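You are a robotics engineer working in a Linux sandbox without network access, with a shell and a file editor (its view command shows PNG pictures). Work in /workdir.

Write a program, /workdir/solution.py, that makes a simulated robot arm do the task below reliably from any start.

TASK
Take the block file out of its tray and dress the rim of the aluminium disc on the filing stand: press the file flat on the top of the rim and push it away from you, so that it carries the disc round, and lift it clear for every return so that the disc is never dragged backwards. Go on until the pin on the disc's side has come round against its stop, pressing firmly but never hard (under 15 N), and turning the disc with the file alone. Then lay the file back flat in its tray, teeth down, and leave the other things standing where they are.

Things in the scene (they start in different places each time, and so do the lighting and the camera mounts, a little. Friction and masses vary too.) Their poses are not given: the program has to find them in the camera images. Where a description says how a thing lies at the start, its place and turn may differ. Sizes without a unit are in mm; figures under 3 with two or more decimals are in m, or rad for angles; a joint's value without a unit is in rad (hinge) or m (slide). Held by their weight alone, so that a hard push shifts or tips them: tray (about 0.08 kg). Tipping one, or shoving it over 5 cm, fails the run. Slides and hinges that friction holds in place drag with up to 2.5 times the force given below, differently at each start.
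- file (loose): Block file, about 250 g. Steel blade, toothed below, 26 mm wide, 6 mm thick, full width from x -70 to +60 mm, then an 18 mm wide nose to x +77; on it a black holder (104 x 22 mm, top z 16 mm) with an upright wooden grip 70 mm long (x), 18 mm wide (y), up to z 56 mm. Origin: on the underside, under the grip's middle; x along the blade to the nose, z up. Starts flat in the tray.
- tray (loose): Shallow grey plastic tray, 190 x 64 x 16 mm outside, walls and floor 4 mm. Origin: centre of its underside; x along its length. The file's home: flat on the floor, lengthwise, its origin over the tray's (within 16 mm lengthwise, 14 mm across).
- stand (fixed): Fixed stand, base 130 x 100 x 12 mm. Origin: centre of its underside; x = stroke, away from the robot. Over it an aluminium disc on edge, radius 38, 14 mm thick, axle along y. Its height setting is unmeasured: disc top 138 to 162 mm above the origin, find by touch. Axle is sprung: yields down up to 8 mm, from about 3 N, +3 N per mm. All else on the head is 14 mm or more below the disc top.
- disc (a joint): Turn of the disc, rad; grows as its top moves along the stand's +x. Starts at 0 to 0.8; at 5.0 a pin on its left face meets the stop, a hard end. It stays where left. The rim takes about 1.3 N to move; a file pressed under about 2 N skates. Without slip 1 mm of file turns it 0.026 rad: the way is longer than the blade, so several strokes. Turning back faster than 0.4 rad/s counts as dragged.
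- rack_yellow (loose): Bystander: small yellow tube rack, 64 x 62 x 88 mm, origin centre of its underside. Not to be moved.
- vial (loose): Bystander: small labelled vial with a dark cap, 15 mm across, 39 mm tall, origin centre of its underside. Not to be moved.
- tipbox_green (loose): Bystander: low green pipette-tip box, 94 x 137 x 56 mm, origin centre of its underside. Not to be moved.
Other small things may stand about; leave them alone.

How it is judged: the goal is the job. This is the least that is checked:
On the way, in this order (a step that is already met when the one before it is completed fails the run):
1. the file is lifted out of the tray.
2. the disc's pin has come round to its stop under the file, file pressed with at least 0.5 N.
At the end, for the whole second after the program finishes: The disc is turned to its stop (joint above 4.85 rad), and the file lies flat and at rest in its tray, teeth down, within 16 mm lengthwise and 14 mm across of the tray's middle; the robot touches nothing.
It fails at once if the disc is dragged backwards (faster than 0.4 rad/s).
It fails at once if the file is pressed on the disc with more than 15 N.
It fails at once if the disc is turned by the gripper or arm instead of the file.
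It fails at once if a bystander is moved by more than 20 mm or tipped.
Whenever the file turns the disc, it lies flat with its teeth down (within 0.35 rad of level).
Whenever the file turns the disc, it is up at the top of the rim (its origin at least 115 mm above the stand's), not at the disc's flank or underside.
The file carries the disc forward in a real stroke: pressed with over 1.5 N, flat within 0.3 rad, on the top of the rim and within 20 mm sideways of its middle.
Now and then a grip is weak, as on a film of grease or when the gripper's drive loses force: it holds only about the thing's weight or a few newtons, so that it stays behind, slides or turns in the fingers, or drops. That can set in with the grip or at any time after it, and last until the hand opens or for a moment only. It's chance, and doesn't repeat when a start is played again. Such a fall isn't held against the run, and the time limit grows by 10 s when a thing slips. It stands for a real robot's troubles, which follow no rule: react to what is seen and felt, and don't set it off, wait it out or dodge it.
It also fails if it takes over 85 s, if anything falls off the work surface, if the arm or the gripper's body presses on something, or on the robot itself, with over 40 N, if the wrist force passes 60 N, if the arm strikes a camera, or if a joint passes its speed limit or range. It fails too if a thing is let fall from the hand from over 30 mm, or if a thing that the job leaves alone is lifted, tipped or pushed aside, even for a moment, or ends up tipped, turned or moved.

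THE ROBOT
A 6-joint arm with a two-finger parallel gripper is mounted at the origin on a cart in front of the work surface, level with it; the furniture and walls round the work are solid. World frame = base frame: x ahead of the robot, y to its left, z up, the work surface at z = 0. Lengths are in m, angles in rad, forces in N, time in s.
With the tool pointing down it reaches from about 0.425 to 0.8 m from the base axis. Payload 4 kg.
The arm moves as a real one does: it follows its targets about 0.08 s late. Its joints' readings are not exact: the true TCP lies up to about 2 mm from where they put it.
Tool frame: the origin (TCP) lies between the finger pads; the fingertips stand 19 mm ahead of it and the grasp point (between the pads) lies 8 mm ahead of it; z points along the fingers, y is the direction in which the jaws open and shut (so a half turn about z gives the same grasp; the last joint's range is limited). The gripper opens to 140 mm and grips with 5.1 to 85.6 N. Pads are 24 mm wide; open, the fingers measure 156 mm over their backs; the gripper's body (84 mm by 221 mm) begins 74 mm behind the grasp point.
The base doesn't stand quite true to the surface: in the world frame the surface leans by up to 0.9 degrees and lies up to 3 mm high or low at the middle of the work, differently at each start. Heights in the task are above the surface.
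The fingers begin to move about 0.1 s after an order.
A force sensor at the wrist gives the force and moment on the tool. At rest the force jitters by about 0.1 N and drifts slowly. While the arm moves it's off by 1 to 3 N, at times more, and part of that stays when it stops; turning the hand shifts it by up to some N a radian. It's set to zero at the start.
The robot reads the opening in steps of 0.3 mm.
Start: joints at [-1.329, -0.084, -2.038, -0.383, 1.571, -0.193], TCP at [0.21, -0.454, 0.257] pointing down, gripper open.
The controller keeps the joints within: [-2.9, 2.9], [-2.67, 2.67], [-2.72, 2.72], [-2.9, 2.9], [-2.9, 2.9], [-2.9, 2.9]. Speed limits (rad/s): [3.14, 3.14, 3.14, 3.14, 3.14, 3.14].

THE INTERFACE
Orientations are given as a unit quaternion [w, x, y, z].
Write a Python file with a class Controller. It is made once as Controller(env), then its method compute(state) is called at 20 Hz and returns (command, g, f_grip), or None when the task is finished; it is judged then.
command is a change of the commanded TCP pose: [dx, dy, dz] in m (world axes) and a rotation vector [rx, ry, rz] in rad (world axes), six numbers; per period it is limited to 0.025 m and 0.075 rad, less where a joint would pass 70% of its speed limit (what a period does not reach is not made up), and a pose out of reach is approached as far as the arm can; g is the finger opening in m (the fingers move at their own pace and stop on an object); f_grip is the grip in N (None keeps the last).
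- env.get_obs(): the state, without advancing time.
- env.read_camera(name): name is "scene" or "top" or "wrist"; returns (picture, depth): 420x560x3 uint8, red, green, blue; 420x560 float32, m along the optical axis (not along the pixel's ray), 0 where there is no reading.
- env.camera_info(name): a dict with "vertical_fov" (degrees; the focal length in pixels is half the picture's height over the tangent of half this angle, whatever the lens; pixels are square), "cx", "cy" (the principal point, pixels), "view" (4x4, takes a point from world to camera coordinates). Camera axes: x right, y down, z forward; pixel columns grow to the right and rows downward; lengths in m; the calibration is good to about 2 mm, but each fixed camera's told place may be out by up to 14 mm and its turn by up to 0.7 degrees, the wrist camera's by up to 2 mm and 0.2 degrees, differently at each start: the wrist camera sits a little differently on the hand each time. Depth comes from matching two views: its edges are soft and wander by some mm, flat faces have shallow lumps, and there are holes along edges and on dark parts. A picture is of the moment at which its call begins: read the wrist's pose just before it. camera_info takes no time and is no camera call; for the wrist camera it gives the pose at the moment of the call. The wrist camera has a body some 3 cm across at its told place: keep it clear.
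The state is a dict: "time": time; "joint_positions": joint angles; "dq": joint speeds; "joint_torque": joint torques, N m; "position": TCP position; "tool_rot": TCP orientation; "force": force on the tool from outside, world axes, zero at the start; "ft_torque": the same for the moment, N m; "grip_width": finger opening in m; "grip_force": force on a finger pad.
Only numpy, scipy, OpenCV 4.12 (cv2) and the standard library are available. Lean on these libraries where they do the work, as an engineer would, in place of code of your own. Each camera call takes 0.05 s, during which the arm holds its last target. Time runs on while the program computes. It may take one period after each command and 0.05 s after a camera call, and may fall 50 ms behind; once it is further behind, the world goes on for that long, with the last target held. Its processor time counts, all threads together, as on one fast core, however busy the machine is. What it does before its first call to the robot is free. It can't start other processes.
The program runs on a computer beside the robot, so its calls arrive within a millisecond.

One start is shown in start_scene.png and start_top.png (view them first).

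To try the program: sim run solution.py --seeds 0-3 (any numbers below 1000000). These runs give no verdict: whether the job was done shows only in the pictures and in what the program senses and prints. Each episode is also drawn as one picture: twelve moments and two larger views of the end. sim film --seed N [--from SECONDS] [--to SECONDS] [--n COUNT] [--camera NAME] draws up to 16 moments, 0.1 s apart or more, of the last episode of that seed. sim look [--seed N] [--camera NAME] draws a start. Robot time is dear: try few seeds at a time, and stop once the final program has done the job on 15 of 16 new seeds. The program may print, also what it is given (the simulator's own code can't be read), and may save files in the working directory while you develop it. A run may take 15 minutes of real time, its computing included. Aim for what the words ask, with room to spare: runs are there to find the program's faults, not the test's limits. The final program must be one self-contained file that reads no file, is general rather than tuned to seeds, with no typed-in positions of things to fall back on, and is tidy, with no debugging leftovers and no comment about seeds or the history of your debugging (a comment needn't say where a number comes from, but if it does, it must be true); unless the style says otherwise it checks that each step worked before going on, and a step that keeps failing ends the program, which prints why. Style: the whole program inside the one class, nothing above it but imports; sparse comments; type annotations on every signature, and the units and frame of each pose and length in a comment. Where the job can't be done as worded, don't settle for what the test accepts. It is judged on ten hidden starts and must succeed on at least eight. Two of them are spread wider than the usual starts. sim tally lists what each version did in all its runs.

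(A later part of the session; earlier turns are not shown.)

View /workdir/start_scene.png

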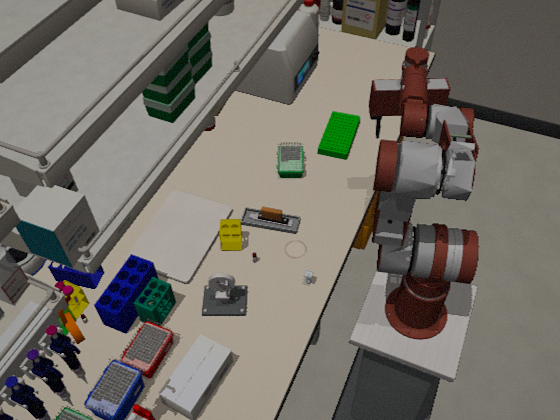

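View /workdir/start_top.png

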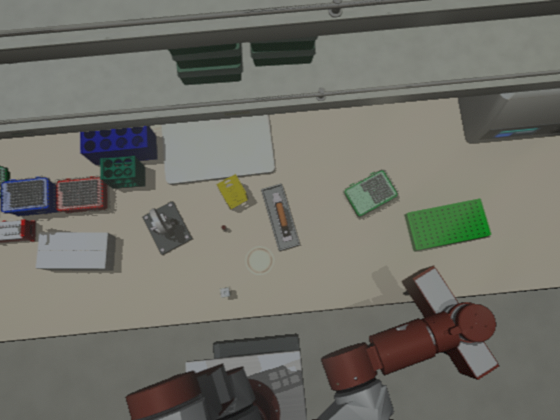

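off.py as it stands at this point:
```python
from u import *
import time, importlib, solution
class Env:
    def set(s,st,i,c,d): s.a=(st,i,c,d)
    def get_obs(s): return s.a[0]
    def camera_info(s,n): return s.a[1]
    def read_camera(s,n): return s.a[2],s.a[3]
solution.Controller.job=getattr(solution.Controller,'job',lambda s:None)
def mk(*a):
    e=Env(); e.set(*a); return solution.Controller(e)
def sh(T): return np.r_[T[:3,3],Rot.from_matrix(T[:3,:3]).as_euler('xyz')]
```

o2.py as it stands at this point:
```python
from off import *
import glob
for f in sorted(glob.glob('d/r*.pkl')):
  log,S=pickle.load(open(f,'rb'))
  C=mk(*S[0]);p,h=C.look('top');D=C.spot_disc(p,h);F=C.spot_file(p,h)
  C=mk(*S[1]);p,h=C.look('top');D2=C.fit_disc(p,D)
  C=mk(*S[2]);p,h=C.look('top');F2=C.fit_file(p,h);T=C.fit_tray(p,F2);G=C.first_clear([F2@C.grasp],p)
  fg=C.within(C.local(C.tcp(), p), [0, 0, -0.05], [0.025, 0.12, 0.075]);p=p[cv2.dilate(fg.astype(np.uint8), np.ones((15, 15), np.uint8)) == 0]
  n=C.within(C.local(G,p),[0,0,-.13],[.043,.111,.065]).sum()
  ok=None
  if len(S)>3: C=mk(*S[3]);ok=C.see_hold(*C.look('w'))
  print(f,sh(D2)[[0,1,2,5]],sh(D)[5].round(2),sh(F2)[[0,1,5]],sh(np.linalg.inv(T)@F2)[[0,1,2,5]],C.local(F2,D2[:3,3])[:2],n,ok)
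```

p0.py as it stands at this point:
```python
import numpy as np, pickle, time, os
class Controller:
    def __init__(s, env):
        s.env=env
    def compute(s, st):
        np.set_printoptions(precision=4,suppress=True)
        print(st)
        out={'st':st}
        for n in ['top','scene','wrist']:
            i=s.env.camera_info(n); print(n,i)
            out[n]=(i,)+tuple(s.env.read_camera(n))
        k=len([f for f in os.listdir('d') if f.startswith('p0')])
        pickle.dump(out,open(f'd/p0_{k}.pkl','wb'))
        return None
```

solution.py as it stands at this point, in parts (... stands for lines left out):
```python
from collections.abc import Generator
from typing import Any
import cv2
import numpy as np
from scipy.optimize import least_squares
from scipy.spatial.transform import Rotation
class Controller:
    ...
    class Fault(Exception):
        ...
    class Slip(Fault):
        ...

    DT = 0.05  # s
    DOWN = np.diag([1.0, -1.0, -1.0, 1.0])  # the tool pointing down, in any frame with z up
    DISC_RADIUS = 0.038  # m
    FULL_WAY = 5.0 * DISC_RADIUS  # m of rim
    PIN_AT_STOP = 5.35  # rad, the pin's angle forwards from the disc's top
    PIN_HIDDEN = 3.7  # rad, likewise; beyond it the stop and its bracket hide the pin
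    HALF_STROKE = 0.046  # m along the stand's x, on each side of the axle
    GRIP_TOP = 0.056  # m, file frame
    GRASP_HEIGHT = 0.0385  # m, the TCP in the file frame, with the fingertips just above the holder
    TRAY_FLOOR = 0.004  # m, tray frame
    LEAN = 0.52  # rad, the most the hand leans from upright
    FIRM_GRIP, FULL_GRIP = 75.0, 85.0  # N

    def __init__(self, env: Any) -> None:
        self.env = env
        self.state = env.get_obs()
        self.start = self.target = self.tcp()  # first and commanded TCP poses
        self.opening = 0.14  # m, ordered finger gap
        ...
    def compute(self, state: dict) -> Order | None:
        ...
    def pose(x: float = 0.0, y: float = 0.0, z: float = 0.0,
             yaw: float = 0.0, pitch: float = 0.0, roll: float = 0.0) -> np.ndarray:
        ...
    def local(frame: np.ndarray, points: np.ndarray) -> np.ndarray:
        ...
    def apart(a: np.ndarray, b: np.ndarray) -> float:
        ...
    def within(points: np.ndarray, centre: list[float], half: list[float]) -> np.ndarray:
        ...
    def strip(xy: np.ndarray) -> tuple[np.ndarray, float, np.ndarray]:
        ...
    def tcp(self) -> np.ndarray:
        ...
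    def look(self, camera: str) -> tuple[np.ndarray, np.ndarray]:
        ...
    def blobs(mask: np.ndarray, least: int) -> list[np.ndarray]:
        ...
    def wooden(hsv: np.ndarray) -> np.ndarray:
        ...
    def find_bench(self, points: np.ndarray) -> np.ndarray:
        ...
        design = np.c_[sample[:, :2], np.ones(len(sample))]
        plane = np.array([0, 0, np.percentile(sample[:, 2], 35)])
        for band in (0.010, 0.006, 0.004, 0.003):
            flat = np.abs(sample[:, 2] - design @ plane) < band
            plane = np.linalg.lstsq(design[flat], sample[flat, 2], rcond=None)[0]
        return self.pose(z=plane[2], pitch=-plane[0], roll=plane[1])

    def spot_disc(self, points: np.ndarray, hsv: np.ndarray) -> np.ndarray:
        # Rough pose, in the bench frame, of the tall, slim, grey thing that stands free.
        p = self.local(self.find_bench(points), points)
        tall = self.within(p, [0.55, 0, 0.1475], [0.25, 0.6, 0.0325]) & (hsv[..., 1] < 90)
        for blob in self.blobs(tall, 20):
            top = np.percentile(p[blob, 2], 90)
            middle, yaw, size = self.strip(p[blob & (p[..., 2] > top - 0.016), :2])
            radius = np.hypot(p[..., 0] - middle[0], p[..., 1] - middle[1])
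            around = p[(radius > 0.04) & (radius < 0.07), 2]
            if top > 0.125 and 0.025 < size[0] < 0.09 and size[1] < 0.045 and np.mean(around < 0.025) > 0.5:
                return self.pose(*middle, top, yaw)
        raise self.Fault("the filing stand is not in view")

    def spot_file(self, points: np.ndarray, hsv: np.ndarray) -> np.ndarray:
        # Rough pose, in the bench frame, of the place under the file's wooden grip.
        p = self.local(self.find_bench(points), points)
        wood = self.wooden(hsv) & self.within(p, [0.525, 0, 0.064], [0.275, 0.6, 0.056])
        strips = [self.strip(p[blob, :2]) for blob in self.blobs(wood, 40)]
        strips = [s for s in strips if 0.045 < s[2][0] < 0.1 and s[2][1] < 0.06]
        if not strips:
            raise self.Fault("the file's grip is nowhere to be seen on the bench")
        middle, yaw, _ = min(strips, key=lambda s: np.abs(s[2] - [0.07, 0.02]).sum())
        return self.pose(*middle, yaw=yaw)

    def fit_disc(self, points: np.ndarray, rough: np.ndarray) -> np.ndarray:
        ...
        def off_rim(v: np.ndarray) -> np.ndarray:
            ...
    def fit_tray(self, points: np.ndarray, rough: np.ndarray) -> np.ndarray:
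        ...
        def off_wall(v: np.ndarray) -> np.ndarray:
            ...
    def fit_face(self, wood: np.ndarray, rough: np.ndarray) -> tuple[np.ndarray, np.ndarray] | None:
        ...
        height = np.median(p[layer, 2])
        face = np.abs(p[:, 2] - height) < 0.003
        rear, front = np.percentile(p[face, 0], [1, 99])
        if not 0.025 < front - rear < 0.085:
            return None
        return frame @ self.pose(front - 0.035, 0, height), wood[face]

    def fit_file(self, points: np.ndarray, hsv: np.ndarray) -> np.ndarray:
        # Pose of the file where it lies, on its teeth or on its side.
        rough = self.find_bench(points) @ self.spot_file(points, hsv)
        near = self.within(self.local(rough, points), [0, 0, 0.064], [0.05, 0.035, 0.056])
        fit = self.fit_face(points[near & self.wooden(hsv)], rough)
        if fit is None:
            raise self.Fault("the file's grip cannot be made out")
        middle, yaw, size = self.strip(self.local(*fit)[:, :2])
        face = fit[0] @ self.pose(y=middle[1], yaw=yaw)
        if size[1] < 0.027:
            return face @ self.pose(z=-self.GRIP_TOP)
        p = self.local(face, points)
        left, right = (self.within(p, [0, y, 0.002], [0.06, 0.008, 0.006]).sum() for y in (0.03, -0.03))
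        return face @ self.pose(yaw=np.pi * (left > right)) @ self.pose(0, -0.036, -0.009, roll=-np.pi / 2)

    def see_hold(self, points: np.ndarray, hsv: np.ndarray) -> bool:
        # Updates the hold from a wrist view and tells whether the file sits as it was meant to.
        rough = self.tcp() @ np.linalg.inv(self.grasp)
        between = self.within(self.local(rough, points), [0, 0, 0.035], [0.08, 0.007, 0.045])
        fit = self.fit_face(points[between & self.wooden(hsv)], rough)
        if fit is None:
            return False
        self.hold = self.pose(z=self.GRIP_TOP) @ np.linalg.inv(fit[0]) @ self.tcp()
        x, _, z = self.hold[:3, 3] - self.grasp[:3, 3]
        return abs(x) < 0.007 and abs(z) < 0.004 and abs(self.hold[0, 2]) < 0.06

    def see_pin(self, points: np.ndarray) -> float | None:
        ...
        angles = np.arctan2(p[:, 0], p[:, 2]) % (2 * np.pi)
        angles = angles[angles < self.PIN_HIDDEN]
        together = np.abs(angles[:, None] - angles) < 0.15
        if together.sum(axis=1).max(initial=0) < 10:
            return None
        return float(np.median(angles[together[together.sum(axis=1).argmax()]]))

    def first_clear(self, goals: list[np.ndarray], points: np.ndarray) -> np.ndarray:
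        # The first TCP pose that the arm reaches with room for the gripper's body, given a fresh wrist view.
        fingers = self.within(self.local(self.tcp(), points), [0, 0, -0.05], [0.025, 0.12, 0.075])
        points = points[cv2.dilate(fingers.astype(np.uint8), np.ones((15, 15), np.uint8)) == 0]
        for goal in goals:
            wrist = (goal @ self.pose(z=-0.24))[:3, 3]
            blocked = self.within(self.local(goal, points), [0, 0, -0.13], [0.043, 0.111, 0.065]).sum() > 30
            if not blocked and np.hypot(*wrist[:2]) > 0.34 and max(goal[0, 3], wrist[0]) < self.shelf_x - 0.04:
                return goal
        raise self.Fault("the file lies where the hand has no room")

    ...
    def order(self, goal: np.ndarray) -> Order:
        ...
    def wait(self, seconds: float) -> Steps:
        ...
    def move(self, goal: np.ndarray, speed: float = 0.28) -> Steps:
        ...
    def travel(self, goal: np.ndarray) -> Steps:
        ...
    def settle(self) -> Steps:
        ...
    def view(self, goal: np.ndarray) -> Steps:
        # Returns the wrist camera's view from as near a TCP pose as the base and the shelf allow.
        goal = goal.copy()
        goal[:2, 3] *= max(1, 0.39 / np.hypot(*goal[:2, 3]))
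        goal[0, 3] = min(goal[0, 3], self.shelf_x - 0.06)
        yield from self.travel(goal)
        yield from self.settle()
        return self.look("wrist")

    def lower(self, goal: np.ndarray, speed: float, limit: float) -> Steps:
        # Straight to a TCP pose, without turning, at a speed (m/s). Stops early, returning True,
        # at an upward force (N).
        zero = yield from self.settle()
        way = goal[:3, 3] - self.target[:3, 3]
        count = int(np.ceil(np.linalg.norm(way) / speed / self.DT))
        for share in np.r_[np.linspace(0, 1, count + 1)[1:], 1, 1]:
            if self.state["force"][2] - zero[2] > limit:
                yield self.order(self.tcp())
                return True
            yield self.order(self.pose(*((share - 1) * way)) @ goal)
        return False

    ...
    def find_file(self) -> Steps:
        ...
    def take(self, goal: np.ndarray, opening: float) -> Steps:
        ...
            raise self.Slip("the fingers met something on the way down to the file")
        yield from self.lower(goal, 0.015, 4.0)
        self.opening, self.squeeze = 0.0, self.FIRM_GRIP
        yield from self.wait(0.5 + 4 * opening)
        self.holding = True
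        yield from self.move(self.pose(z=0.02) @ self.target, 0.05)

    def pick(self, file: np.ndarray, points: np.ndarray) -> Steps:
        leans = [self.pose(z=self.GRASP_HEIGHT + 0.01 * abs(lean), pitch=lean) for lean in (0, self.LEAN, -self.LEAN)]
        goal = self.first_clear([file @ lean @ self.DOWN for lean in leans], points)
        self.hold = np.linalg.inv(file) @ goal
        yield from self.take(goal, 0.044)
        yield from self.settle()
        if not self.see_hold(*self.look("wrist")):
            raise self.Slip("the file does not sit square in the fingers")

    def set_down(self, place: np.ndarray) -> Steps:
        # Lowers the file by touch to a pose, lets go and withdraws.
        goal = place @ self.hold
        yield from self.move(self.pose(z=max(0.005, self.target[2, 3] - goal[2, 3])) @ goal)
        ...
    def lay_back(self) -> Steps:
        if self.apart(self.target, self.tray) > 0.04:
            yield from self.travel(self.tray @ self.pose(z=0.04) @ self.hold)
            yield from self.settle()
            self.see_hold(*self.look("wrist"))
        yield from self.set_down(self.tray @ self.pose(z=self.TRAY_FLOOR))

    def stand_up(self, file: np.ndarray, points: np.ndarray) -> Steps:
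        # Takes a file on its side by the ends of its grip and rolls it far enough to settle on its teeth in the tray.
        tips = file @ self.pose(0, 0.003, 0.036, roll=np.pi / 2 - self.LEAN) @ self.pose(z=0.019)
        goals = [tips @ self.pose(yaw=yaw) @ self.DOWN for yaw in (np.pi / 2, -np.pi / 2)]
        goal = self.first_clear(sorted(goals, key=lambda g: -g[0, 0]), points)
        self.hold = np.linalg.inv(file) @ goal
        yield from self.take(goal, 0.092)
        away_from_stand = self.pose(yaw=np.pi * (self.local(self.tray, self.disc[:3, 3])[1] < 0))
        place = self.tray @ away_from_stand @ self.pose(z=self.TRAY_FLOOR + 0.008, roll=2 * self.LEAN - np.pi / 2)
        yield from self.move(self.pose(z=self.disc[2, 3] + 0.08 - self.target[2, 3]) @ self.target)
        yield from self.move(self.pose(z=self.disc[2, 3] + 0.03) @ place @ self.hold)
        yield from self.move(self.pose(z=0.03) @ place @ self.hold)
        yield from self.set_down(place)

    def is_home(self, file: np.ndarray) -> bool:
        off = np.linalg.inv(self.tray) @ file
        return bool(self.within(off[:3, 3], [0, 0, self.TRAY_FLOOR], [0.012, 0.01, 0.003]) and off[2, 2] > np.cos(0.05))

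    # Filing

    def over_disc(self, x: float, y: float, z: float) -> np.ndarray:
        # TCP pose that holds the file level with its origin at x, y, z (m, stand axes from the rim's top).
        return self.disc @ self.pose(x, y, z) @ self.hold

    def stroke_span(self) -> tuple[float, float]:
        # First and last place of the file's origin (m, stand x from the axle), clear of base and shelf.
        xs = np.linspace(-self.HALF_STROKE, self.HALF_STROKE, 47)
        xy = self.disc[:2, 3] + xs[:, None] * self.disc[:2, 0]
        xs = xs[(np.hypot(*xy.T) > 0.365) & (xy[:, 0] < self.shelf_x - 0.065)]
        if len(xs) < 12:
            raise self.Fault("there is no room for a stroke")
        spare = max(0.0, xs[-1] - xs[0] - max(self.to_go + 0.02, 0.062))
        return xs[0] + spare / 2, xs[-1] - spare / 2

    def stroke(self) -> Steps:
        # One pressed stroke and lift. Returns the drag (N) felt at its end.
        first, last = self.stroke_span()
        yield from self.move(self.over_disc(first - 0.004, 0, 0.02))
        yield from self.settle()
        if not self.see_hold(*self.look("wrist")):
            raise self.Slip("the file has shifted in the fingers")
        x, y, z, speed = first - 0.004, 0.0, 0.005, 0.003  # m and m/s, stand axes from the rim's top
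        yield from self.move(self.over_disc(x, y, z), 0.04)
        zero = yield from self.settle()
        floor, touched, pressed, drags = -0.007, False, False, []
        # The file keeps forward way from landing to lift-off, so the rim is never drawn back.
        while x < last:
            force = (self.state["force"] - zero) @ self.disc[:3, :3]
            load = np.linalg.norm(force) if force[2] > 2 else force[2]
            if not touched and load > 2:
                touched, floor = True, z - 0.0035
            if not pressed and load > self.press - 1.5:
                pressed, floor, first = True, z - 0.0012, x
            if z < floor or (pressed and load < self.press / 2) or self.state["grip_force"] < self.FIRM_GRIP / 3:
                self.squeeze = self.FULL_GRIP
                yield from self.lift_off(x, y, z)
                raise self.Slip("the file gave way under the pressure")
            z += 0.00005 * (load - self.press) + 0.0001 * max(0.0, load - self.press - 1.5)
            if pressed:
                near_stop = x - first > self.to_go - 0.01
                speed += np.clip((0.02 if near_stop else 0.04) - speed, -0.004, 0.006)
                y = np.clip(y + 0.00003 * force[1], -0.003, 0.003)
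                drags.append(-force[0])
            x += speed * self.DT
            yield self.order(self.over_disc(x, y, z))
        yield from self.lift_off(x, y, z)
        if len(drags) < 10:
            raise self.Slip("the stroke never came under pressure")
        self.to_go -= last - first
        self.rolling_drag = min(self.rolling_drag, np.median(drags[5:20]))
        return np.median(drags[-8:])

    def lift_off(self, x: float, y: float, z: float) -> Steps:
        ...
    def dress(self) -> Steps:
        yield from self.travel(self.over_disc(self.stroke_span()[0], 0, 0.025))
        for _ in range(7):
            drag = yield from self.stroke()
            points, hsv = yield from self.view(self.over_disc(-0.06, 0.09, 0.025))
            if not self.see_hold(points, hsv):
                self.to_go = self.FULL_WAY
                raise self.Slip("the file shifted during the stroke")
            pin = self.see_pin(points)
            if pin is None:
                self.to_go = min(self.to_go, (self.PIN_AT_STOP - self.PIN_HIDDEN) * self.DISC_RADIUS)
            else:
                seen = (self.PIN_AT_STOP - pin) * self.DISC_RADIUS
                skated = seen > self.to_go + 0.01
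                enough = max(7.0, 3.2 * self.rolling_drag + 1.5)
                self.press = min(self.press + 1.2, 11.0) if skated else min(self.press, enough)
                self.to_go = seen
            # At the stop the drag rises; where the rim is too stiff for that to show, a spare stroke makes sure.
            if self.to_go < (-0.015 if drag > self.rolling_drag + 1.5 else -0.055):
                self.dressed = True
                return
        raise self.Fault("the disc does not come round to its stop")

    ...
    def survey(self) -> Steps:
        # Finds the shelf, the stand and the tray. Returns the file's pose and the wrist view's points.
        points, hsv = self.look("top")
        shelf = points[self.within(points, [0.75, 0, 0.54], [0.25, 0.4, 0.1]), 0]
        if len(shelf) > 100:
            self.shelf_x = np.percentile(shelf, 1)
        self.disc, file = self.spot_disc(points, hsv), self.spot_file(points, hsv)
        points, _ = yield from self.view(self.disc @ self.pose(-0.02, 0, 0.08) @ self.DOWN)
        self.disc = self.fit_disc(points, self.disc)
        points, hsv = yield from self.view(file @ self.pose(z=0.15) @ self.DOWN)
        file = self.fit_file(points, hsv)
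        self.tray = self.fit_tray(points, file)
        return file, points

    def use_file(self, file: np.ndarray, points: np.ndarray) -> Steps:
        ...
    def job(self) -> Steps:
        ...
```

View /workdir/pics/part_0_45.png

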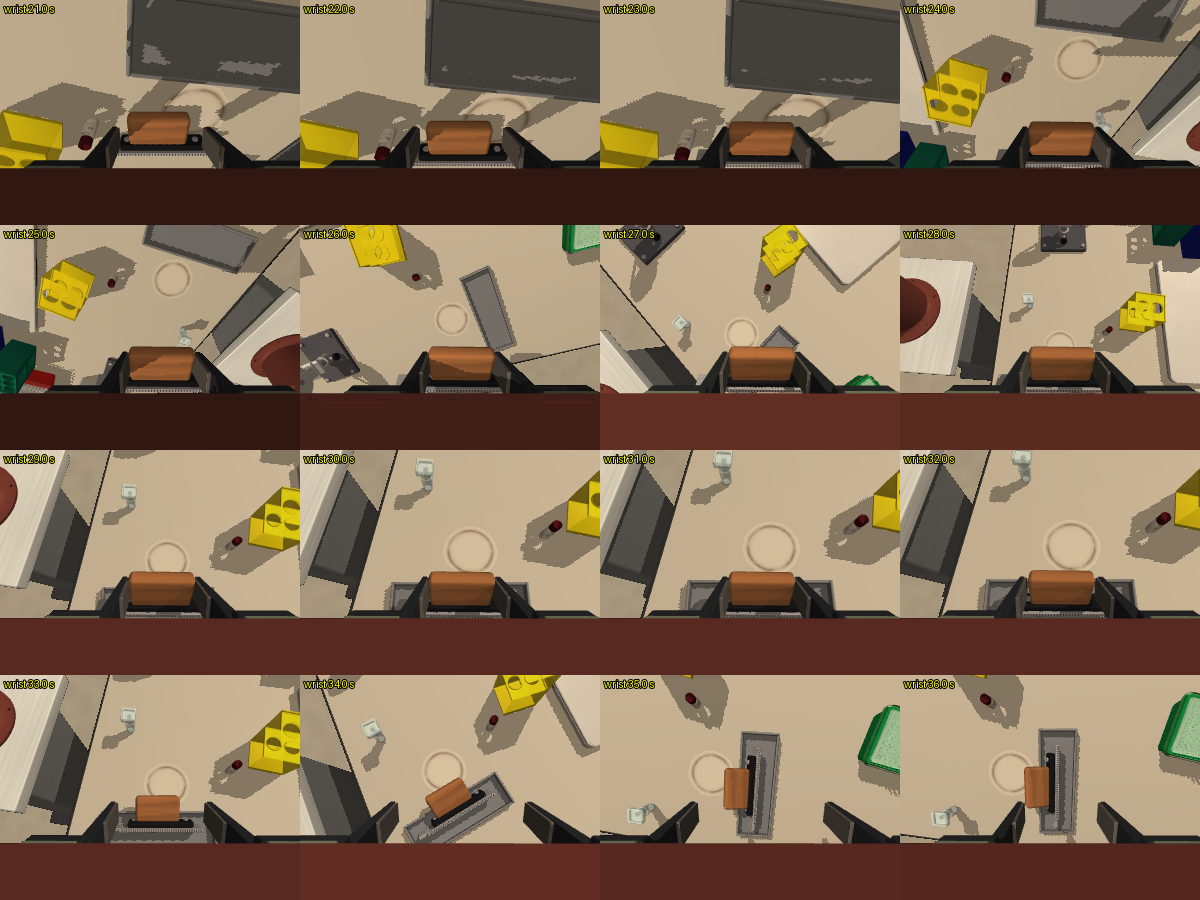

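```bash
cd /workdir; python3 - <<'E'
s=open('solution.py').read()
def rep(a,b):
    global s
    assert s.count(a)==1,a
    s=s.replace(a,b)
def block(a,b,new):
    global s
    i=s.index(a); j=s.index(b,i); s=s[:i]+new+s[j:]
block("    def fit_file(","    def see_hold(",'''    def fit_file(self, points: np.ndarray, hsv: np.ndarray) -> np.ndarray:
        # Pose of the file where it lies: on its side if the grip shows a broad face, else on its teeth.
        rough = self.find_bench(points) @ self.spot_file(points, hsv)
        wood = points[self.wooden(hsv) & self.within(self.local(rough, points), [0, 0, 0.064], [0.05, 0.035, 0.056])]
        fits = [self.fit_face(wood, rough @ self.pose(roll=roll)) for roll in (0, -0.2, 0.2, -0.4, 0.4, -0.6, 0.6)]
        if fits[0] is None:
            raise self.Fault("the file's grip cannot be made out")
        broadest = max(filter(None, fits), key=lambda fit: len(fit[1]))
        on_side = self.strip(self.local(*broadest)[:, :2])[2][1] > 0.031
        face, face_points = broadest if on_side else fits[0]
        middle, yaw, _ = self.strip(self.local(face, face_points)[:, :2])
        face = face @ self.pose(y=middle[1], yaw=yaw)
        if not on_side:
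            return face @ self.pose(z=-self.GRIP_TOP)
        p = self.local(face, points)
        left, right = (self.within(p, [0, y, 0.002], [0.06, 0.008, 0.006]).sum() for y in (0.03, -0.03))
        return face @ self.pose(yaw=np.pi * (left > right)) @ self.pose(0, -0.036, -0.009, roll=-np.pi / 2)

''')
block("    def first_clear(","    # Moving",'''    def has_room(self, goal: np.ndarray, opening: float, points: np.ndarray) -> bool:
        # Whether arm, body and fingers, at an opening (m), have room at a TCP pose, by a fresh wrist view.
        own = self.within(self.local(self.tcp(), points), [0, 0, -0.05], [0.025, 0.12, 0.075])
        p = self.local(goal, points[cv2.dilate(own.astype(np.uint8), np.ones((15, 15), np.uint8)) == 0])
        p[:, 1] = np.abs(p[:, 1])
        body = self.within(p, [0, 0, -0.13], [0.043, 0.111, 0.065])
        fingers = self.within(p, [0, opening / 2 + 0.005, -0.03], [0.012, 0.005, 0.04])
        wrist = (goal @ self.pose(z=-0.24))[:3, 3]
        reached = np.hypot(*wrist[:2]) > 0.33 and max(goal[0, 3], wrist[0]) < self.shelf_x - 0.03
        return bool(reached and np.sum(body | fingers) < 60)

''')
block("    def pick(","        yield from self.settle()",'''    def pick(self, file: np.ndarray, points: np.ndarray) -> Steps:
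        holds = (self.pose(z=self.GRASP_HEIGHT + 0.01 * abs(lean), pitch=lean) @ self.DOWN for lean in (0, 0.5, -0.5))
        hold = next((hold for hold in holds if self.has_room(file @ hold, self.GRIP_GAP, points)), None)
        if hold is None:
            raise self.Fault("the file lies where the hand has no room")
        self.hold = hold
        yield from self.take(file @ hold, self.GRIP_GAP)
''')
block("    def stand_up(","    def is_home(",'''    def stand_up(self, file: np.ndarray, points: np.ndarray) -> Steps:
        # Takes a file on its side by the ends of its grip and rolls it far enough to settle on its teeth.
        tips = self.pose(0, 0.003, 0.036, roll=np.pi / 2 - 0.6) @ self.pose(z=0.019)
        holds = (tips @ self.pose(yaw=yaw) @ self.DOWN for yaw in (np.pi / 2, -np.pi / 2))
        self.hold = max(holds, key=lambda hold: (file @ hold)[0, 0])
        place = self.pose(*file[:3, 3] - [0, 0, 0.01], np.arctan2(file[1, 0], file[0, 0]), roll=-0.22)
        if not all(self.has_room(pose @ self.hold, self.END_GAP, points) for pose in (file, place)):
            raise self.Fault("the file lies on its side where the hand has no room to stand it up")
        yield from self.take(file @ self.hold, self.END_GAP)
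        yield from self.move(self.pose(z=0.025) @ place @ self.hold)
        yield from self.set_down(place)

''')
rep('''    LEAN = 0.52  # rad, the most the hand leans from upright
''','''    GRIP_GAP, END_GAP = 0.044, 0.092  # m, finger gaps for reaching round the grip's sides and its ends
''')
open('solution.py','w').write(s)
E
cat > o2.py <<'E'
from off import *
import glob
for f in sorted(glob.glob('d/r*.pkl')):
  log,S=pickle.load(open(f,'rb'))
  for a in S[2:]:
    if a[0]['grip_width']<.13 or a[1]['vertical_fov']<55: continue
    C=mk(*a);p,h=C.look('top');t=time.time()
    try: F2=C.fit_file(p,h)
    except Exception as e: print(f,e); continue
    own = C.within(C.local(C.tcp(), p), [0, 0, -0.05], [0.025, 0.12, 0.075]);q=C.local(F2@C.grasp,p[cv2.dilate(own.astype(np.uint8), np.ones((15, 15), np.uint8)) == 0]);q[:,1]=abs(q[:,1])
    print(f,a[0]['time'],F2[:3,3],F2[:3,2],C.has_room(F2@C.grasp,.044,p),C.within(q,[0,.027,-.03],[.012,.005,.04]).sum(),round(time.time()-t,2))
E
python3 o2.py
```

```text
d/r0.pkl 5.9 [ 0.4045 -0.2092  0.007 ] [0.0166 0.0028 0.9999] True 0 0.1
d/r0.pkl the file's grip is nowhere to be seen on the bench
d/r1.pkl 5.0 [0.4216 0.2542 0.0068] [0.0096 0.0051 0.9999] True 0 0.08
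d/r10.pkl 4.95 [ 0.3649 -0.2672  0.0035] [0.0084 0.0075 0.9999] True 0 0.07
d/r10.pkl 14.3 [0.3341 0.1108 0.0089] [ 0.1621 -0.9868  0.0073] False 0 0.08
d/r11.pkl 5.0 [ 0.3996 -0.2281  0.0106] [-0.0017  0.0119  0.9999] True 0 0.08
d/r11.pkl the file's grip is nowhere to be seen on the bench
d/r12.pkl 4.35 [ 0.4039 -0.1036  0.0024] [0.0055 0.0069 1.    ] True 0 0.07
d/r12.pkl the file's grip is nowhere to be seen on the bench
d/r13.pkl 5.9 [ 0.5136 -0.2414  0.0036] [-0.0079 -0.0102  0.9999] True 0 0.08
d/r13.pkl 19.15 [0.6098 0.1792 0.0174] [-0.788   0.6156 -0.0023] False 0 0.09
d/r13.pkl 19.9 [0.6113 0.1806 0.0175] [-0.818   0.5752 -0.0012] False 0 0.09
d/r14.pkl 5.3 [ 0.491  -0.2334  0.005 ] [-0.0078 -0.0037  1.    ] True 0 0.08
d/r14.pkl 18.0 [0.7059 0.0431 0.0353] [0.5663 0.8242 0.0088] False 0 0.09
d/r15.pkl 4.4 [0.5113 0.1589 0.0044] [0.0115 0.0059 0.9999] True 0 0.08
d/r15.pkl 18.2 [ 0.514  -0.0455  0.0125] [ 0.546   0.8377 -0.0102] False 3 0.09
d/r2.pkl 4.7 [ 0.3751 -0.2435 -0.0001] [-0.0029  0.0106  0.9999] True 0 0.08
d/r2.pkl 38.45 [ 0.3689 -0.247  -0.    ] [-0.0008  0.0102  0.9999] True 0 0.08
d/r3.pkl 4.55 [0.5058 0.2516 0.0036] [-0.0087  0.0091  0.9999] True 0 0.09
d/r3.pkl 38.1 [0.5035 0.2557 0.0038] [-0.0061  0.0089  0.9999] True 0 0.08
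d/r4.pkl 5.3 [ 0.3849 -0.2532  0.0061] [ 0.0153 -0.0052  0.9999] True 0 0.08
d/r4.pkl 38.45 [ 0.3864 -0.2528  0.0062] [ 0.0129 -0.0047  0.9999] True 0 0.08
d/r400_253.pkl 5.55 [ 0.3962 -0.1531  0.006 ] [0.0056 0.005  1.    ] True 0 0.08
d/r400_253.pkl 17.5 [ 0.433  -0.0135  0.0129] [ 0.2555 -0.9668  0.0036] False 0 0.11
d/r400_253.pkl 35.55 [ 0.3992 -0.1559  0.0161] [-0.1115  0.9159  0.3855] False 23 0.1
d/r400_253.pkl 41.5 [ 0.3993 -0.1563  0.0161] [-0.1049  0.9168  0.3854] False 19 0.09
d/r400_253.pkl 47.45 [ 0.3994 -0.1562  0.0161] [-0.1123  0.9159  0.3855] False 16 0.09
d/r400_253.pkl 53.4 [ 0.3995 -0.1564  0.0161] [-0.1144  0.9156  0.3855] False 20 0.09
d/r415_52.pkl 4.45 [ 0.4303 -0.1259  0.0053] [-0.0019  0.0175  0.9998] True 0 0.07
d/r415_52.pkl 41.55 [ 0.4354 -0.121   0.0052] [-0.0014  0.0174  0.9998] True 0 0.08
d/r428_136.pkl 4.65 [ 0.4649  0.2477 -0.0006] [0.0034 0.012  0.9999] True 0 0.08
d/r428_136.pkl 16.25 [0.4404 0.1285 0.0075] [-0.2051  0.9787 -0.011 ] False 0 0.1
d/r428_136.pkl 34.85 [0.4675 0.2519 0.0168] [ 0.3264 -0.9223  0.2067] False 25 0.1
d/r428_136.pkl 40.6 [0.4694 0.2532 0.0164] [ 0.3025 -0.9302  0.2079] False 36 0.1
d/r428_136.pkl 46.35 [0.4719 0.2549 0.016 ] [ 0.2825 -0.9364  0.2084] False 30 0.1
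d/r428_136.pkl 52.1 [0.4751 0.2569 0.0156] [ 0.2341 -0.9495  0.2091] False 31 0.1
d/r439_203.pkl 4.2 [0.4287 0.1462 0.0005] [-0.0048  0.0118  0.9999] True 0 0.08
d/r439_203.pkl 14.95 [ 0.4401 -0.0308 -0.002 ] [-0.0031  0.0119  0.9999] True 0 0.07
d/r439_203.pkl 44.05 [0.4381 0.1445 0.0006] [-0.0038  0.012   0.9999] True 0 0.08
d/r5.pkl 5.4 [ 0.4962 -0.0834  0.0063] [0.0093 0.0012 1.    ] True 0 0.08
d/r5.pkl 39.4 [ 0.4966 -0.0894  0.0064] [0.0076 0.0018 1.    ] True 0 0.07
d/r6.pkl 4.05 [0.4559 0.0564 0.0055] [ 0.0035 -0.0096  0.9999] True 0 0.08
d/r6.pkl 30.65 [0.4499 0.0626 0.0056] [ 0.002  -0.0095  1.    ] True 0 0.08
d/r7.pkl 4.8 [ 0.4263 -0.0844  0.0045] [-0.0035  0.007   1.    ] True 0 0.08
d/r7.pkl 31.2 [ 0.4265 -0.0862  0.0047] [-0.0056  0.0077  1.    ] True 0 0.08
d/r8.pkl 4.25 [0.4984 0.1733 0.0052] [0.0131 0.0125 0.9998] True 0 0.07
d/r8.pkl the file's grip is nowhere to be seen on the bench
d/r9.pkl 5.15 [ 0.5007 -0.1277  0.0056] [-0.005   0.0124  0.9999] True 0 0.07
d/r9.pkl the file's grip is nowhere to be seen on the bench
```

```bash
cd /workdir; cat solution.py wrap.txt drop.txt > t.py; sim run t.py --seeds 45-45 | grep -v -e printed;  sim run t.py --seeds 47-47 | grep -v -e printed
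```

```text
seed 45: ran (73.03 s, 0.23 s of it while the program computed)
  peaks (forces smoothed over 0.04 s; joint_speed as a share of its limit): {'wrist_N': 7.24, 'joint_speed': 0.52}
    t 5.5 file [ 396.157 -153.143    5.958] up [0.006 0.005 1.   ]
    drop at 11.6
    Looking for the file again: the file is not between the fingers
    t 17.6 file [ 50.193 138.576  11.986] up [ 0.221 -0.975  0.004]
    t 33.8 file [ 47.946 129.208   0.656] up [0.006 0.005 1.   ]
    t 47.7 pin 3.22 to_go 0.097 press 8.6
    t 55.7 pin None to_go -0.012 press 8.6
    t 63.9 pin None to_go -0.075 press 8.6
    t 71.6 file [ 0.143 -1.684  4.083] up [0.006 0.005 1.   ]
    Done: the disc is at its stop and the file is back in its tray
    log 400_253 t 71.5833
seed 45 drawn, picture: /workdir/pics/film_48_45.png
1 run
seed 47: ran (72.39 s, 0.19 s of it while the program computed)
  peaks (forces smoothed over 0.04 s; joint_speed as a share of its limit): {'wrist_N': 7.66, 'joint_speed': 0.45}
    t 4.7 file [464.855 247.735  -0.6  ] up [0.003 0.012 1.   ]
    drop at 10.6
    Looking for the file again: the file is not between the fingers
    t 16.4 file [ -53.673 -115.841   10.613] up [-0.199  0.98  -0.011]
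    t 34.2 file [ -54.072 -119.75    -0.947] up [0.001 0.011 1.   ]
    t 48.1 pin 3.12 to_go 0.097 press 8.6
    t 55.8 pin None to_go -0.008 press 8.6
    t 63.8 pin None to_go -0.071 press 8.6
    t 71.0 file [-0.726 -0.953  4.018] up [0.004 0.012 1.   ]
    Done: the disc is at its stop and the file is back in its tray
    log 428_136 t 70.9583
seed 47 drawn, picture: /workdir/pics/film_49_47.png
1 run
```

```bash
cd /workdir; python3 -c "
from off import *
import glob
for f in sorted(glob.glob('d/r*.pkl')):
  log,S=pickle.load(open(f,'rb'))
  C=mk(*S[0]);p,h=C.look('top');D=C.spot_disc(p,h);sx=np.percentile(p[C.within(p, [0.75, 0, 0.54], [0.25, 0.4, 0.1]), 0],1)
  C=mk(*S[1]);p,h=C.look('top');D2=C.fit_disc(p,D)
  q=np.array([s['joint_positions'] for s,r in log]);P=np.array([s['position'] for s,r in log]);k=q[:,2].argmin()
  print(f,'%.3f %.3f'%(sx,sx+D2[0,3]-D[0,3]),'q3 %.2f r %.3f z %.2f'%(q[k,2],np.hypot(*P[k,:2]),P[k,2]),'rmin %.3f'%np.hypot(*P[:,:2].T).min(),'xmax %.3f'%P[:,0].max(),abs(q).max(0)[3:])
"
```

```text
d/r0.pkl 0.645 0.659 q3 -2.43 r 0.444 z 0.13 rmin 0.437 xmax 0.576 [1.267  1.5814 0.623 ]
d/r1.pkl 0.643 0.655 q3 -2.41 r 0.424 z 0.18 rmin 0.411 xmax 0.480 [1.1503 1.5715 0.5269]
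d/r10.pkl 0.644 0.653 q3 -2.44 r 0.450 z 0.06 rmin 0.439 xmax 0.490 [1.315  1.5768 1.0302]
d/r11.pkl 0.644 0.641 q3 -2.44 r 0.405 z 0.20 rmin 0.403 xmax 0.434 [1.2913 1.5715 0.6726]
d/r12.pkl 0.631 0.644 q3 -2.57 r 0.380 z 0.18 rmin 0.379 xmax 0.406 [1.396  1.5714 0.4829]
d/r13.pkl 0.632 0.648 q3 -2.41 r 0.430 z 0.19 rmin 0.400 xmax 0.514 [1.0763 1.5839 0.4232]
d/r14.pkl 0.649 0.642 q3 -2.26 r 0.441 z 0.24 rmin 0.441 xmax 0.587 [1.1293 1.5804 0.4674]
d/r15.pkl 0.640 0.652 q3 -2.14 r 0.523 z 0.15 rmin 0.489 xmax 0.589 [1.1099 1.5736 0.3655]
d/r2.pkl 0.631 0.641 q3 -2.53 r 0.390 z 0.18 rmin 0.388 xmax 0.453 [1.3855 1.5713 0.9011]
d/r3.pkl 0.642 0.637 q3 -2.32 r 0.461 z 0.18 rmin 0.442 xmax 0.553 [1.0957 1.5736 0.4184]
d/r4.pkl 0.653 0.654 q3 -2.40 r 0.459 z 0.06 rmin 0.440 xmax 0.601 [1.2561 1.5775 0.6003]
d/r400_253.pkl 0.658 0.648 q3 -2.64 r 0.431 z 0.23 rmin 0.413 xmax 0.460 [1.7853 1.972  1.4497]
d/r415_52.pkl 0.652 0.640 q3 -2.55 r 0.373 z 0.19 rmin 0.368 xmax 0.471 [1.3406 1.5733 0.6483]
d/r428_136.pkl 0.658 0.644 q3 -2.49 r 0.473 z 0.14 rmin 0.390 xmax 0.486 [1.406  2.2247 1.8904]
d/r439_203.pkl 0.647 0.644 q3 -2.49 r 0.439 z 0.06 rmin 0.419 xmax 0.495 [1.3816 1.5747 0.4373]
d/r5.pkl 0.659 0.646 q3 -2.27 r 0.438 z 0.24 rmin 0.438 xmax 0.559 [1.181  1.5734 0.2253]
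d/r6.pkl 0.646 0.645 q3 -2.44 r 0.452 z 0.06 rmin 0.439 xmax 0.463 [1.3054 1.581  0.1925]
d/r7.pkl 0.641 0.644 q3 -2.51 r 0.432 z 0.06 rmin 0.430 xmax 0.581 [1.3707 1.5715 0.369 ]
d/r8.pkl 0.662 0.653 q3 -2.45 r 0.396 z 0.20 rmin 0.394 xmax 0.515 [1.1159 1.5722 0.4604]
d/r9.pkl 0.638 0.644 q3 -2.51 r 0.395 z 0.18 rmin 0.394 xmax 0.501 [1.1945 1.5716 0.7841]
```

```bash
cd /workdir; python3 - <<'E'
s=open('solution.py').read()
def rep(a,b):
    global s
    assert s.count(a)==1,a
    s=s.replace(a,b)
def block(a,b,new):
    global s
    i=s.index(a); j=s.index(b,i); s=s[:i]+new+s[j:]
block("    def stroke_span(","    def stroke(",'''    def with_room(self, xs: np.ndarray, y: float) -> np.ndarray:
        # Those x (m, stand axes from the rim's top) at which, y aside, the arm is clear of its base and the shelf.
        xy = self.disc[:2, 3] + xs[:, None] * self.disc[:2, 0] + y * self.disc[:2, 1]
        xs = xs[(np.hypot(*xy.T) > 0.368) & (xy[:, 0] < self.shelf_x - 0.068)]
        if len(xs) == 0:
            raise self.Fault("the arm has no room at the stand")
        return xs

    def stroke_span(self) -> tuple[float, float]:
        # First and last place of the file's origin (m, stand x from the axle), as even about the axle as room allows.
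        low, high = self.with_room(np.linspace(-0.056, 0.054, 56), 0)[[0, -1]]
        length = min(np.clip(self.to_go + 0.02, 0.062, self.STROKE), high - low)
        first = min(max(-length / 2, low), high - length)
        return first, first + length

''')
rep("    HALF_STROKE = 0.046  # m along the stand's x, on each side of the axle\n","    STROKE = 0.092  # m along the stand's x, the longest\n")
rep('''            points, hsv = yield from self.view(self.over_disc(-0.06, 0.09, 0.025))
''','''            yield from self.move(self.over_disc(self.with_room(np.linspace(-0.06, 0.04, 21), 0.09)[0], 0.09, 0.025))
            yield from self.settle()
            points, hsv = self.look("wrist")
''')
block("    def spot_disc(","    def spot_file(",'''    def spot_discs(self, points: np.ndarray, hsv: np.ndarray) -> list[np.ndarray]:
        # Rough poses, in the bench frame, of the tops of tall, slim, grey things that stand free.
        p = self.local(self.find_bench(points), points)
        tall = self.within(p, [0.53, 0, 0.1475], [0.27, 0.6, 0.0325]) & (hsv[..., 1] < 90)
        discs = []
        for blob in self.blobs(tall, 20):
            top = np.percentile(p[blob, 2], 90)
            middle, yaw, size = self.strip(p[blob & (p[..., 2] > top - 0.016), :2])
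            radius = np.hypot(p[..., 0] - middle[0], p[..., 1] - middle[1])
            around = p[(radius > 0.04) & (radius < 0.07), 2]
            if top > 0.125 and 0.025 < size[0] < 0.09 and size[1] < 0.045 and np.mean(around < 0.025) > 0.5:
                discs.append(self.pose(*middle, top, yaw))
        return discs

''')
block("        self.disc, file = self.spot_disc","        points, hsv = yield from self.view(file",'''        file = self.spot_file(points, hsv)
        for rough in self.spot_discs(points, hsv):
            self.disc = rough
            points, _ = yield from self.view(rough @ self.pose(-0.02, 0, 0.08) @ self.DOWN)
            try:
                self.disc = self.fit_disc(points, rough)
                break
            except self.Fault as fault:
                print(f"Looking further: {fault}")
        else:
            raise self.Fault("the filing stand was not found")
        self.shelf_x += self.disc[0, 3] - rough[0, 3]  # takes out most of the top camera's error
''')
open('solution.py','w').write(s)
E
sed -i 's/C.spot_disc(p,h)/C.spot_discs(p,h)[0]/' an.py pl.py an3.py an2.py
cat > per.txt <<'E'
_B=Controller
class Controller(_B):
    def compute(s,st):
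        p,h=s.look('top'); D=s.spot_discs(p,h); F=s.spot_file(p,h)
        q=s.local(s.find_bench(p),p); m=s.within(q,[F[0,3],F[1,3],.05],[.03,.03,.015])&s.wooden(h)
        print([np.r_[d[:3,3],np.arctan2(d[1,0],d[0,0])].round(2).tolist() for d in D],np.r_[F[:2,3],np.arctan2(F[1,0],F[0,0])].round(2),'gap',s.local(F,D[0][:3,3])[:2].round(2),m.sum(),np.median(h[m],0))
E
cat solution.py per.txt > t.py; sim run t.py --seeds 100-129 | grep -v -e printed -e peaks -e drawn | paste - - | cut -c1-190
```

```text
seed 100: ran (1.35 s)	    [[0.54, -0.1, 0.15, 0.52]] [ 0.39  0.2  -0.17] gap [ 0.2  -0.27] 124 [ 14. 139. 137.]
seed 101: ran (1.35 s)	    [[0.56, 0.24, 0.15, 0.0]] [ 0.48 -0.18 -0.08] gap [0.04 0.43] 97 [ 14. 164. 132.]
seed 102: ran (1.35 s)	    [[0.51, -0.22, 0.14, -0.59]] [0.46 0.09 0.13] gap [ 0.02 -0.32] 114 [ 15. 141. 129.]
seed 103: ran (1.35 s)	    [[0.55, 0.11, 0.15, 0.38]] [ 0.51 -0.22  0.08] gap [0.06 0.33] 121 [ 15. 168. 117.]
seed 104: ran (1.35 s)	    [[0.43, -0.17, 0.14, -0.38]] [0.51 0.18 0.03] gap [-0.08 -0.35] 128 [ 14. 159. 129.]
seed 105: ran (1.35 s)	    [[0.47, -0.07, 0.15, -0.17]] [ 0.49  0.19 -0.03] gap [-0.01 -0.27] 148 [ 15. 165. 134.]
seed 106: ran (1.35 s)	    [[0.46, 0.14, 0.14, 0.3]] [ 0.47 -0.09 -0.15] gap [-0.05  0.22] 106 [ 14. 170.  86.]
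seed 107: ran (1.35 s)	    [[0.41, -0.27, 0.14, 0.08]] [0.49 0.24 0.31] gap [-0.23 -0.46] 138 [ 13.  177.  107.5]
seed 108: ran (1.35 s)	    [[0.52, -0.18, 0.15, -0.07]] [0.39 0.16 0.25] gap [ 0.04 -0.36] 153 [ 15. 166. 105.]
seed 109: ran (1.35 s)	    [[0.43, 0.01, 0.15, -0.13]] [ 0.48 -0.26  0.05] gap [-0.03  0.27] 103 [ 13. 164. 112.]
seed 110: ran (1.35 s)	    [[0.49, -0.17, 0.14, -0.25]] [0.38 0.17 0.25] gap [ 0.02 -0.35] 163 [ 14. 169.  76.]
seed 111: ran (1.35 s)	    [[0.4, 0.15, 0.14, -0.3]] [ 0.49 -0.24  0.12] gap [-0.05  0.4 ] 112 [ 14. 169. 121.]
seed 112: ran (1.35 s)	    [[0.49, -0.17, 0.14, -0.03]] [ 0.42  0.11 -0.1 ] gap [ 0.09 -0.28] 135 [ 14. 171. 112.]
seed 113: ran (1.35 s)	    [[0.5, 0.11, 0.14, 0.36]] [ 0.47 -0.16 -0.12] gap [-0.    0.26] 114 [ 14. 147. 117.]
seed 114: ran (1.35 s)	    [[0.49, 0.17, 0.13, 0.33]] [ 0.39 -0.31  0.03] gap [0.12 0.47] 146 [ 14. 176. 121.]
seed 115: stopped at 0.05 s: the program stopped with an error, or used up its computing time (0.05 s)	    Traceback (most recent call last):
      File "/workdir/t.py", line 575, in compute	        p,h=s.look('top'); D=s.spot_discs(p,h); F=s.spot_file(p,h)
                                                  ~~~~~~~~~~~^^^^^	      File "/workdir/t.py", line 163, in spot_file
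        raise self.Fault("the file's grip is nowhere to be seen on the bench")	    program.Controller.Fault: the file's grip is nowhere to be seen on the bench
seed 116: ran (1.35 s)	    [[0.46, -0.08, 0.14, 0.14]] [ 0.52  0.26 -0.03] gap [-0.05 -0.34] 105 [ 14. 149. 137.]
seed 117: ran (1.35 s)	    [[0.44, -0.22, 0.14, -0.13]] [ 0.41  0.28 -0.1 ] gap [ 0.09 -0.49] 169 [ 15. 163. 113.]
seed 118: ran (1.35 s)	    [[0.53, 0.21, 0.14, -0.4]] [ 0.52 -0.26 -0.14] gap [-0.06  0.47] 118 [ 14. 169. 113.]
seed 119: ran (1.35 s)	    [[0.53, -0.21, 0.15, -0.53]] [ 0.53  0.17 -0.3 ] gap [ 0.11 -0.36] 170 [ 14. 166. 111.]
seed 120: ran (1.35 s)	    [[0.43, -0.29, 0.15, 0.01]] [ 0.42  0.1  -0.07] gap [ 0.04 -0.39] 156 [ 15.  163.  131.5]
seed 121: ran (1.35 s)	    [[0.55, -0.2, 0.15, 0.28]] [ 0.44  0.12 -0.04] gap [ 0.13 -0.31] 98 [ 14.  135.  120.5]
seed 122: ran (1.35 s)	    [[0.52, -0.22, 0.15, -0.63]] [ 0.46  0.12 -0.28] gap [ 0.15 -0.32] 135 [ 14. 141. 114.]
seed 123: ran (1.35 s)	    [[0.52, 0.12, 0.14, -0.47]] [ 0.4  -0.16 -0.1 ] gap [0.1 0.3] 127 [ 14. 167. 130.]
seed 124: ran (1.35 s)	    [[0.57, 0.24, 0.15, 0.73]] [ 0.42 -0.18  0.18] gap [0.22 0.38] 124 [ 14.  169.  126.5]
seed 125: ran (1.35 s)	    [[0.45, -0.27, 0.15, -0.25]] [0.44 0.24 0.29] gap [-0.14 -0.48] 111 [ 14. 148. 122.]
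seed 126: ran (1.35 s)	    [[0.53, -0.19, 0.14, -0.23]] [ 0.48  0.24 -0.17] gap [ 0.12 -0.42] 158 [ 14. 167. 117.]
seed 127: ran (1.35 s)	    [[0.5, -0.18, 0.14, 0.7]] [0.54 0.26 0.18] gap [-0.12 -0.43] 162 [ 14. 151. 103.]
seed 128: ran (1.35 s)	    [[0.48, 0.08, 0.14, 0.07]] [ 0.51 -0.24  0.24] gap [0.04 0.32] 145 [ 15. 164. 121.]
seed 129: ran (1.35 s)	    [[0.51, 0.2, 0.16, -0.02]] [ 0.46 -0.09 -0.06] gap [0.04 0.29] 121 [ 14. 167. 114.]
30 run
```

```bash
cd /workdir; sim run p0.py --seeds 115-115 >/dev/null; python3 -c "
from off import *
o=pickle.load(open('d/p0_7.pkl','rb'));C=mk(o['st'],*o['top']);p,h=C.look('top');q=C.local(C.find_bench(p),p)
m=C.wooden(h)&C.within(q,[0.525, 0, 0.064], [0.275, 0.6, 0.056])
for b in C.blobs(m,5): print(b.sum(),C.strip(q[b,:2]),np.median(h[b],0))
c=o['top'][1][...,::-1];print(np.median(h[200:280,100:400].reshape(-1,3),0))
cv2.imwrite('m.png',cv2.resize(np.vstack([np.hstack([c[120:320,80:420],cv2.cvtColor(h[120:320,80:420,1],8)]),np.hstack([cv2.cvtColor(m[120:320,80:420].astype(np.uint8)*255,8),col(np.nan_to_num(q[...,2]),-.01,.08,~np.isnan(q[...,2]))[120:320,80:420]])]),None,fx=2.7,fy=2.7,interpolation=0))
"
```

View /workdir/m.png

```text
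7 (array([0.4119, 0.1091]), 1.2159053964265707, array([0.0071, 0.0048])) [ 14. 113. 127.]
[ 43.  22. 151.]
```

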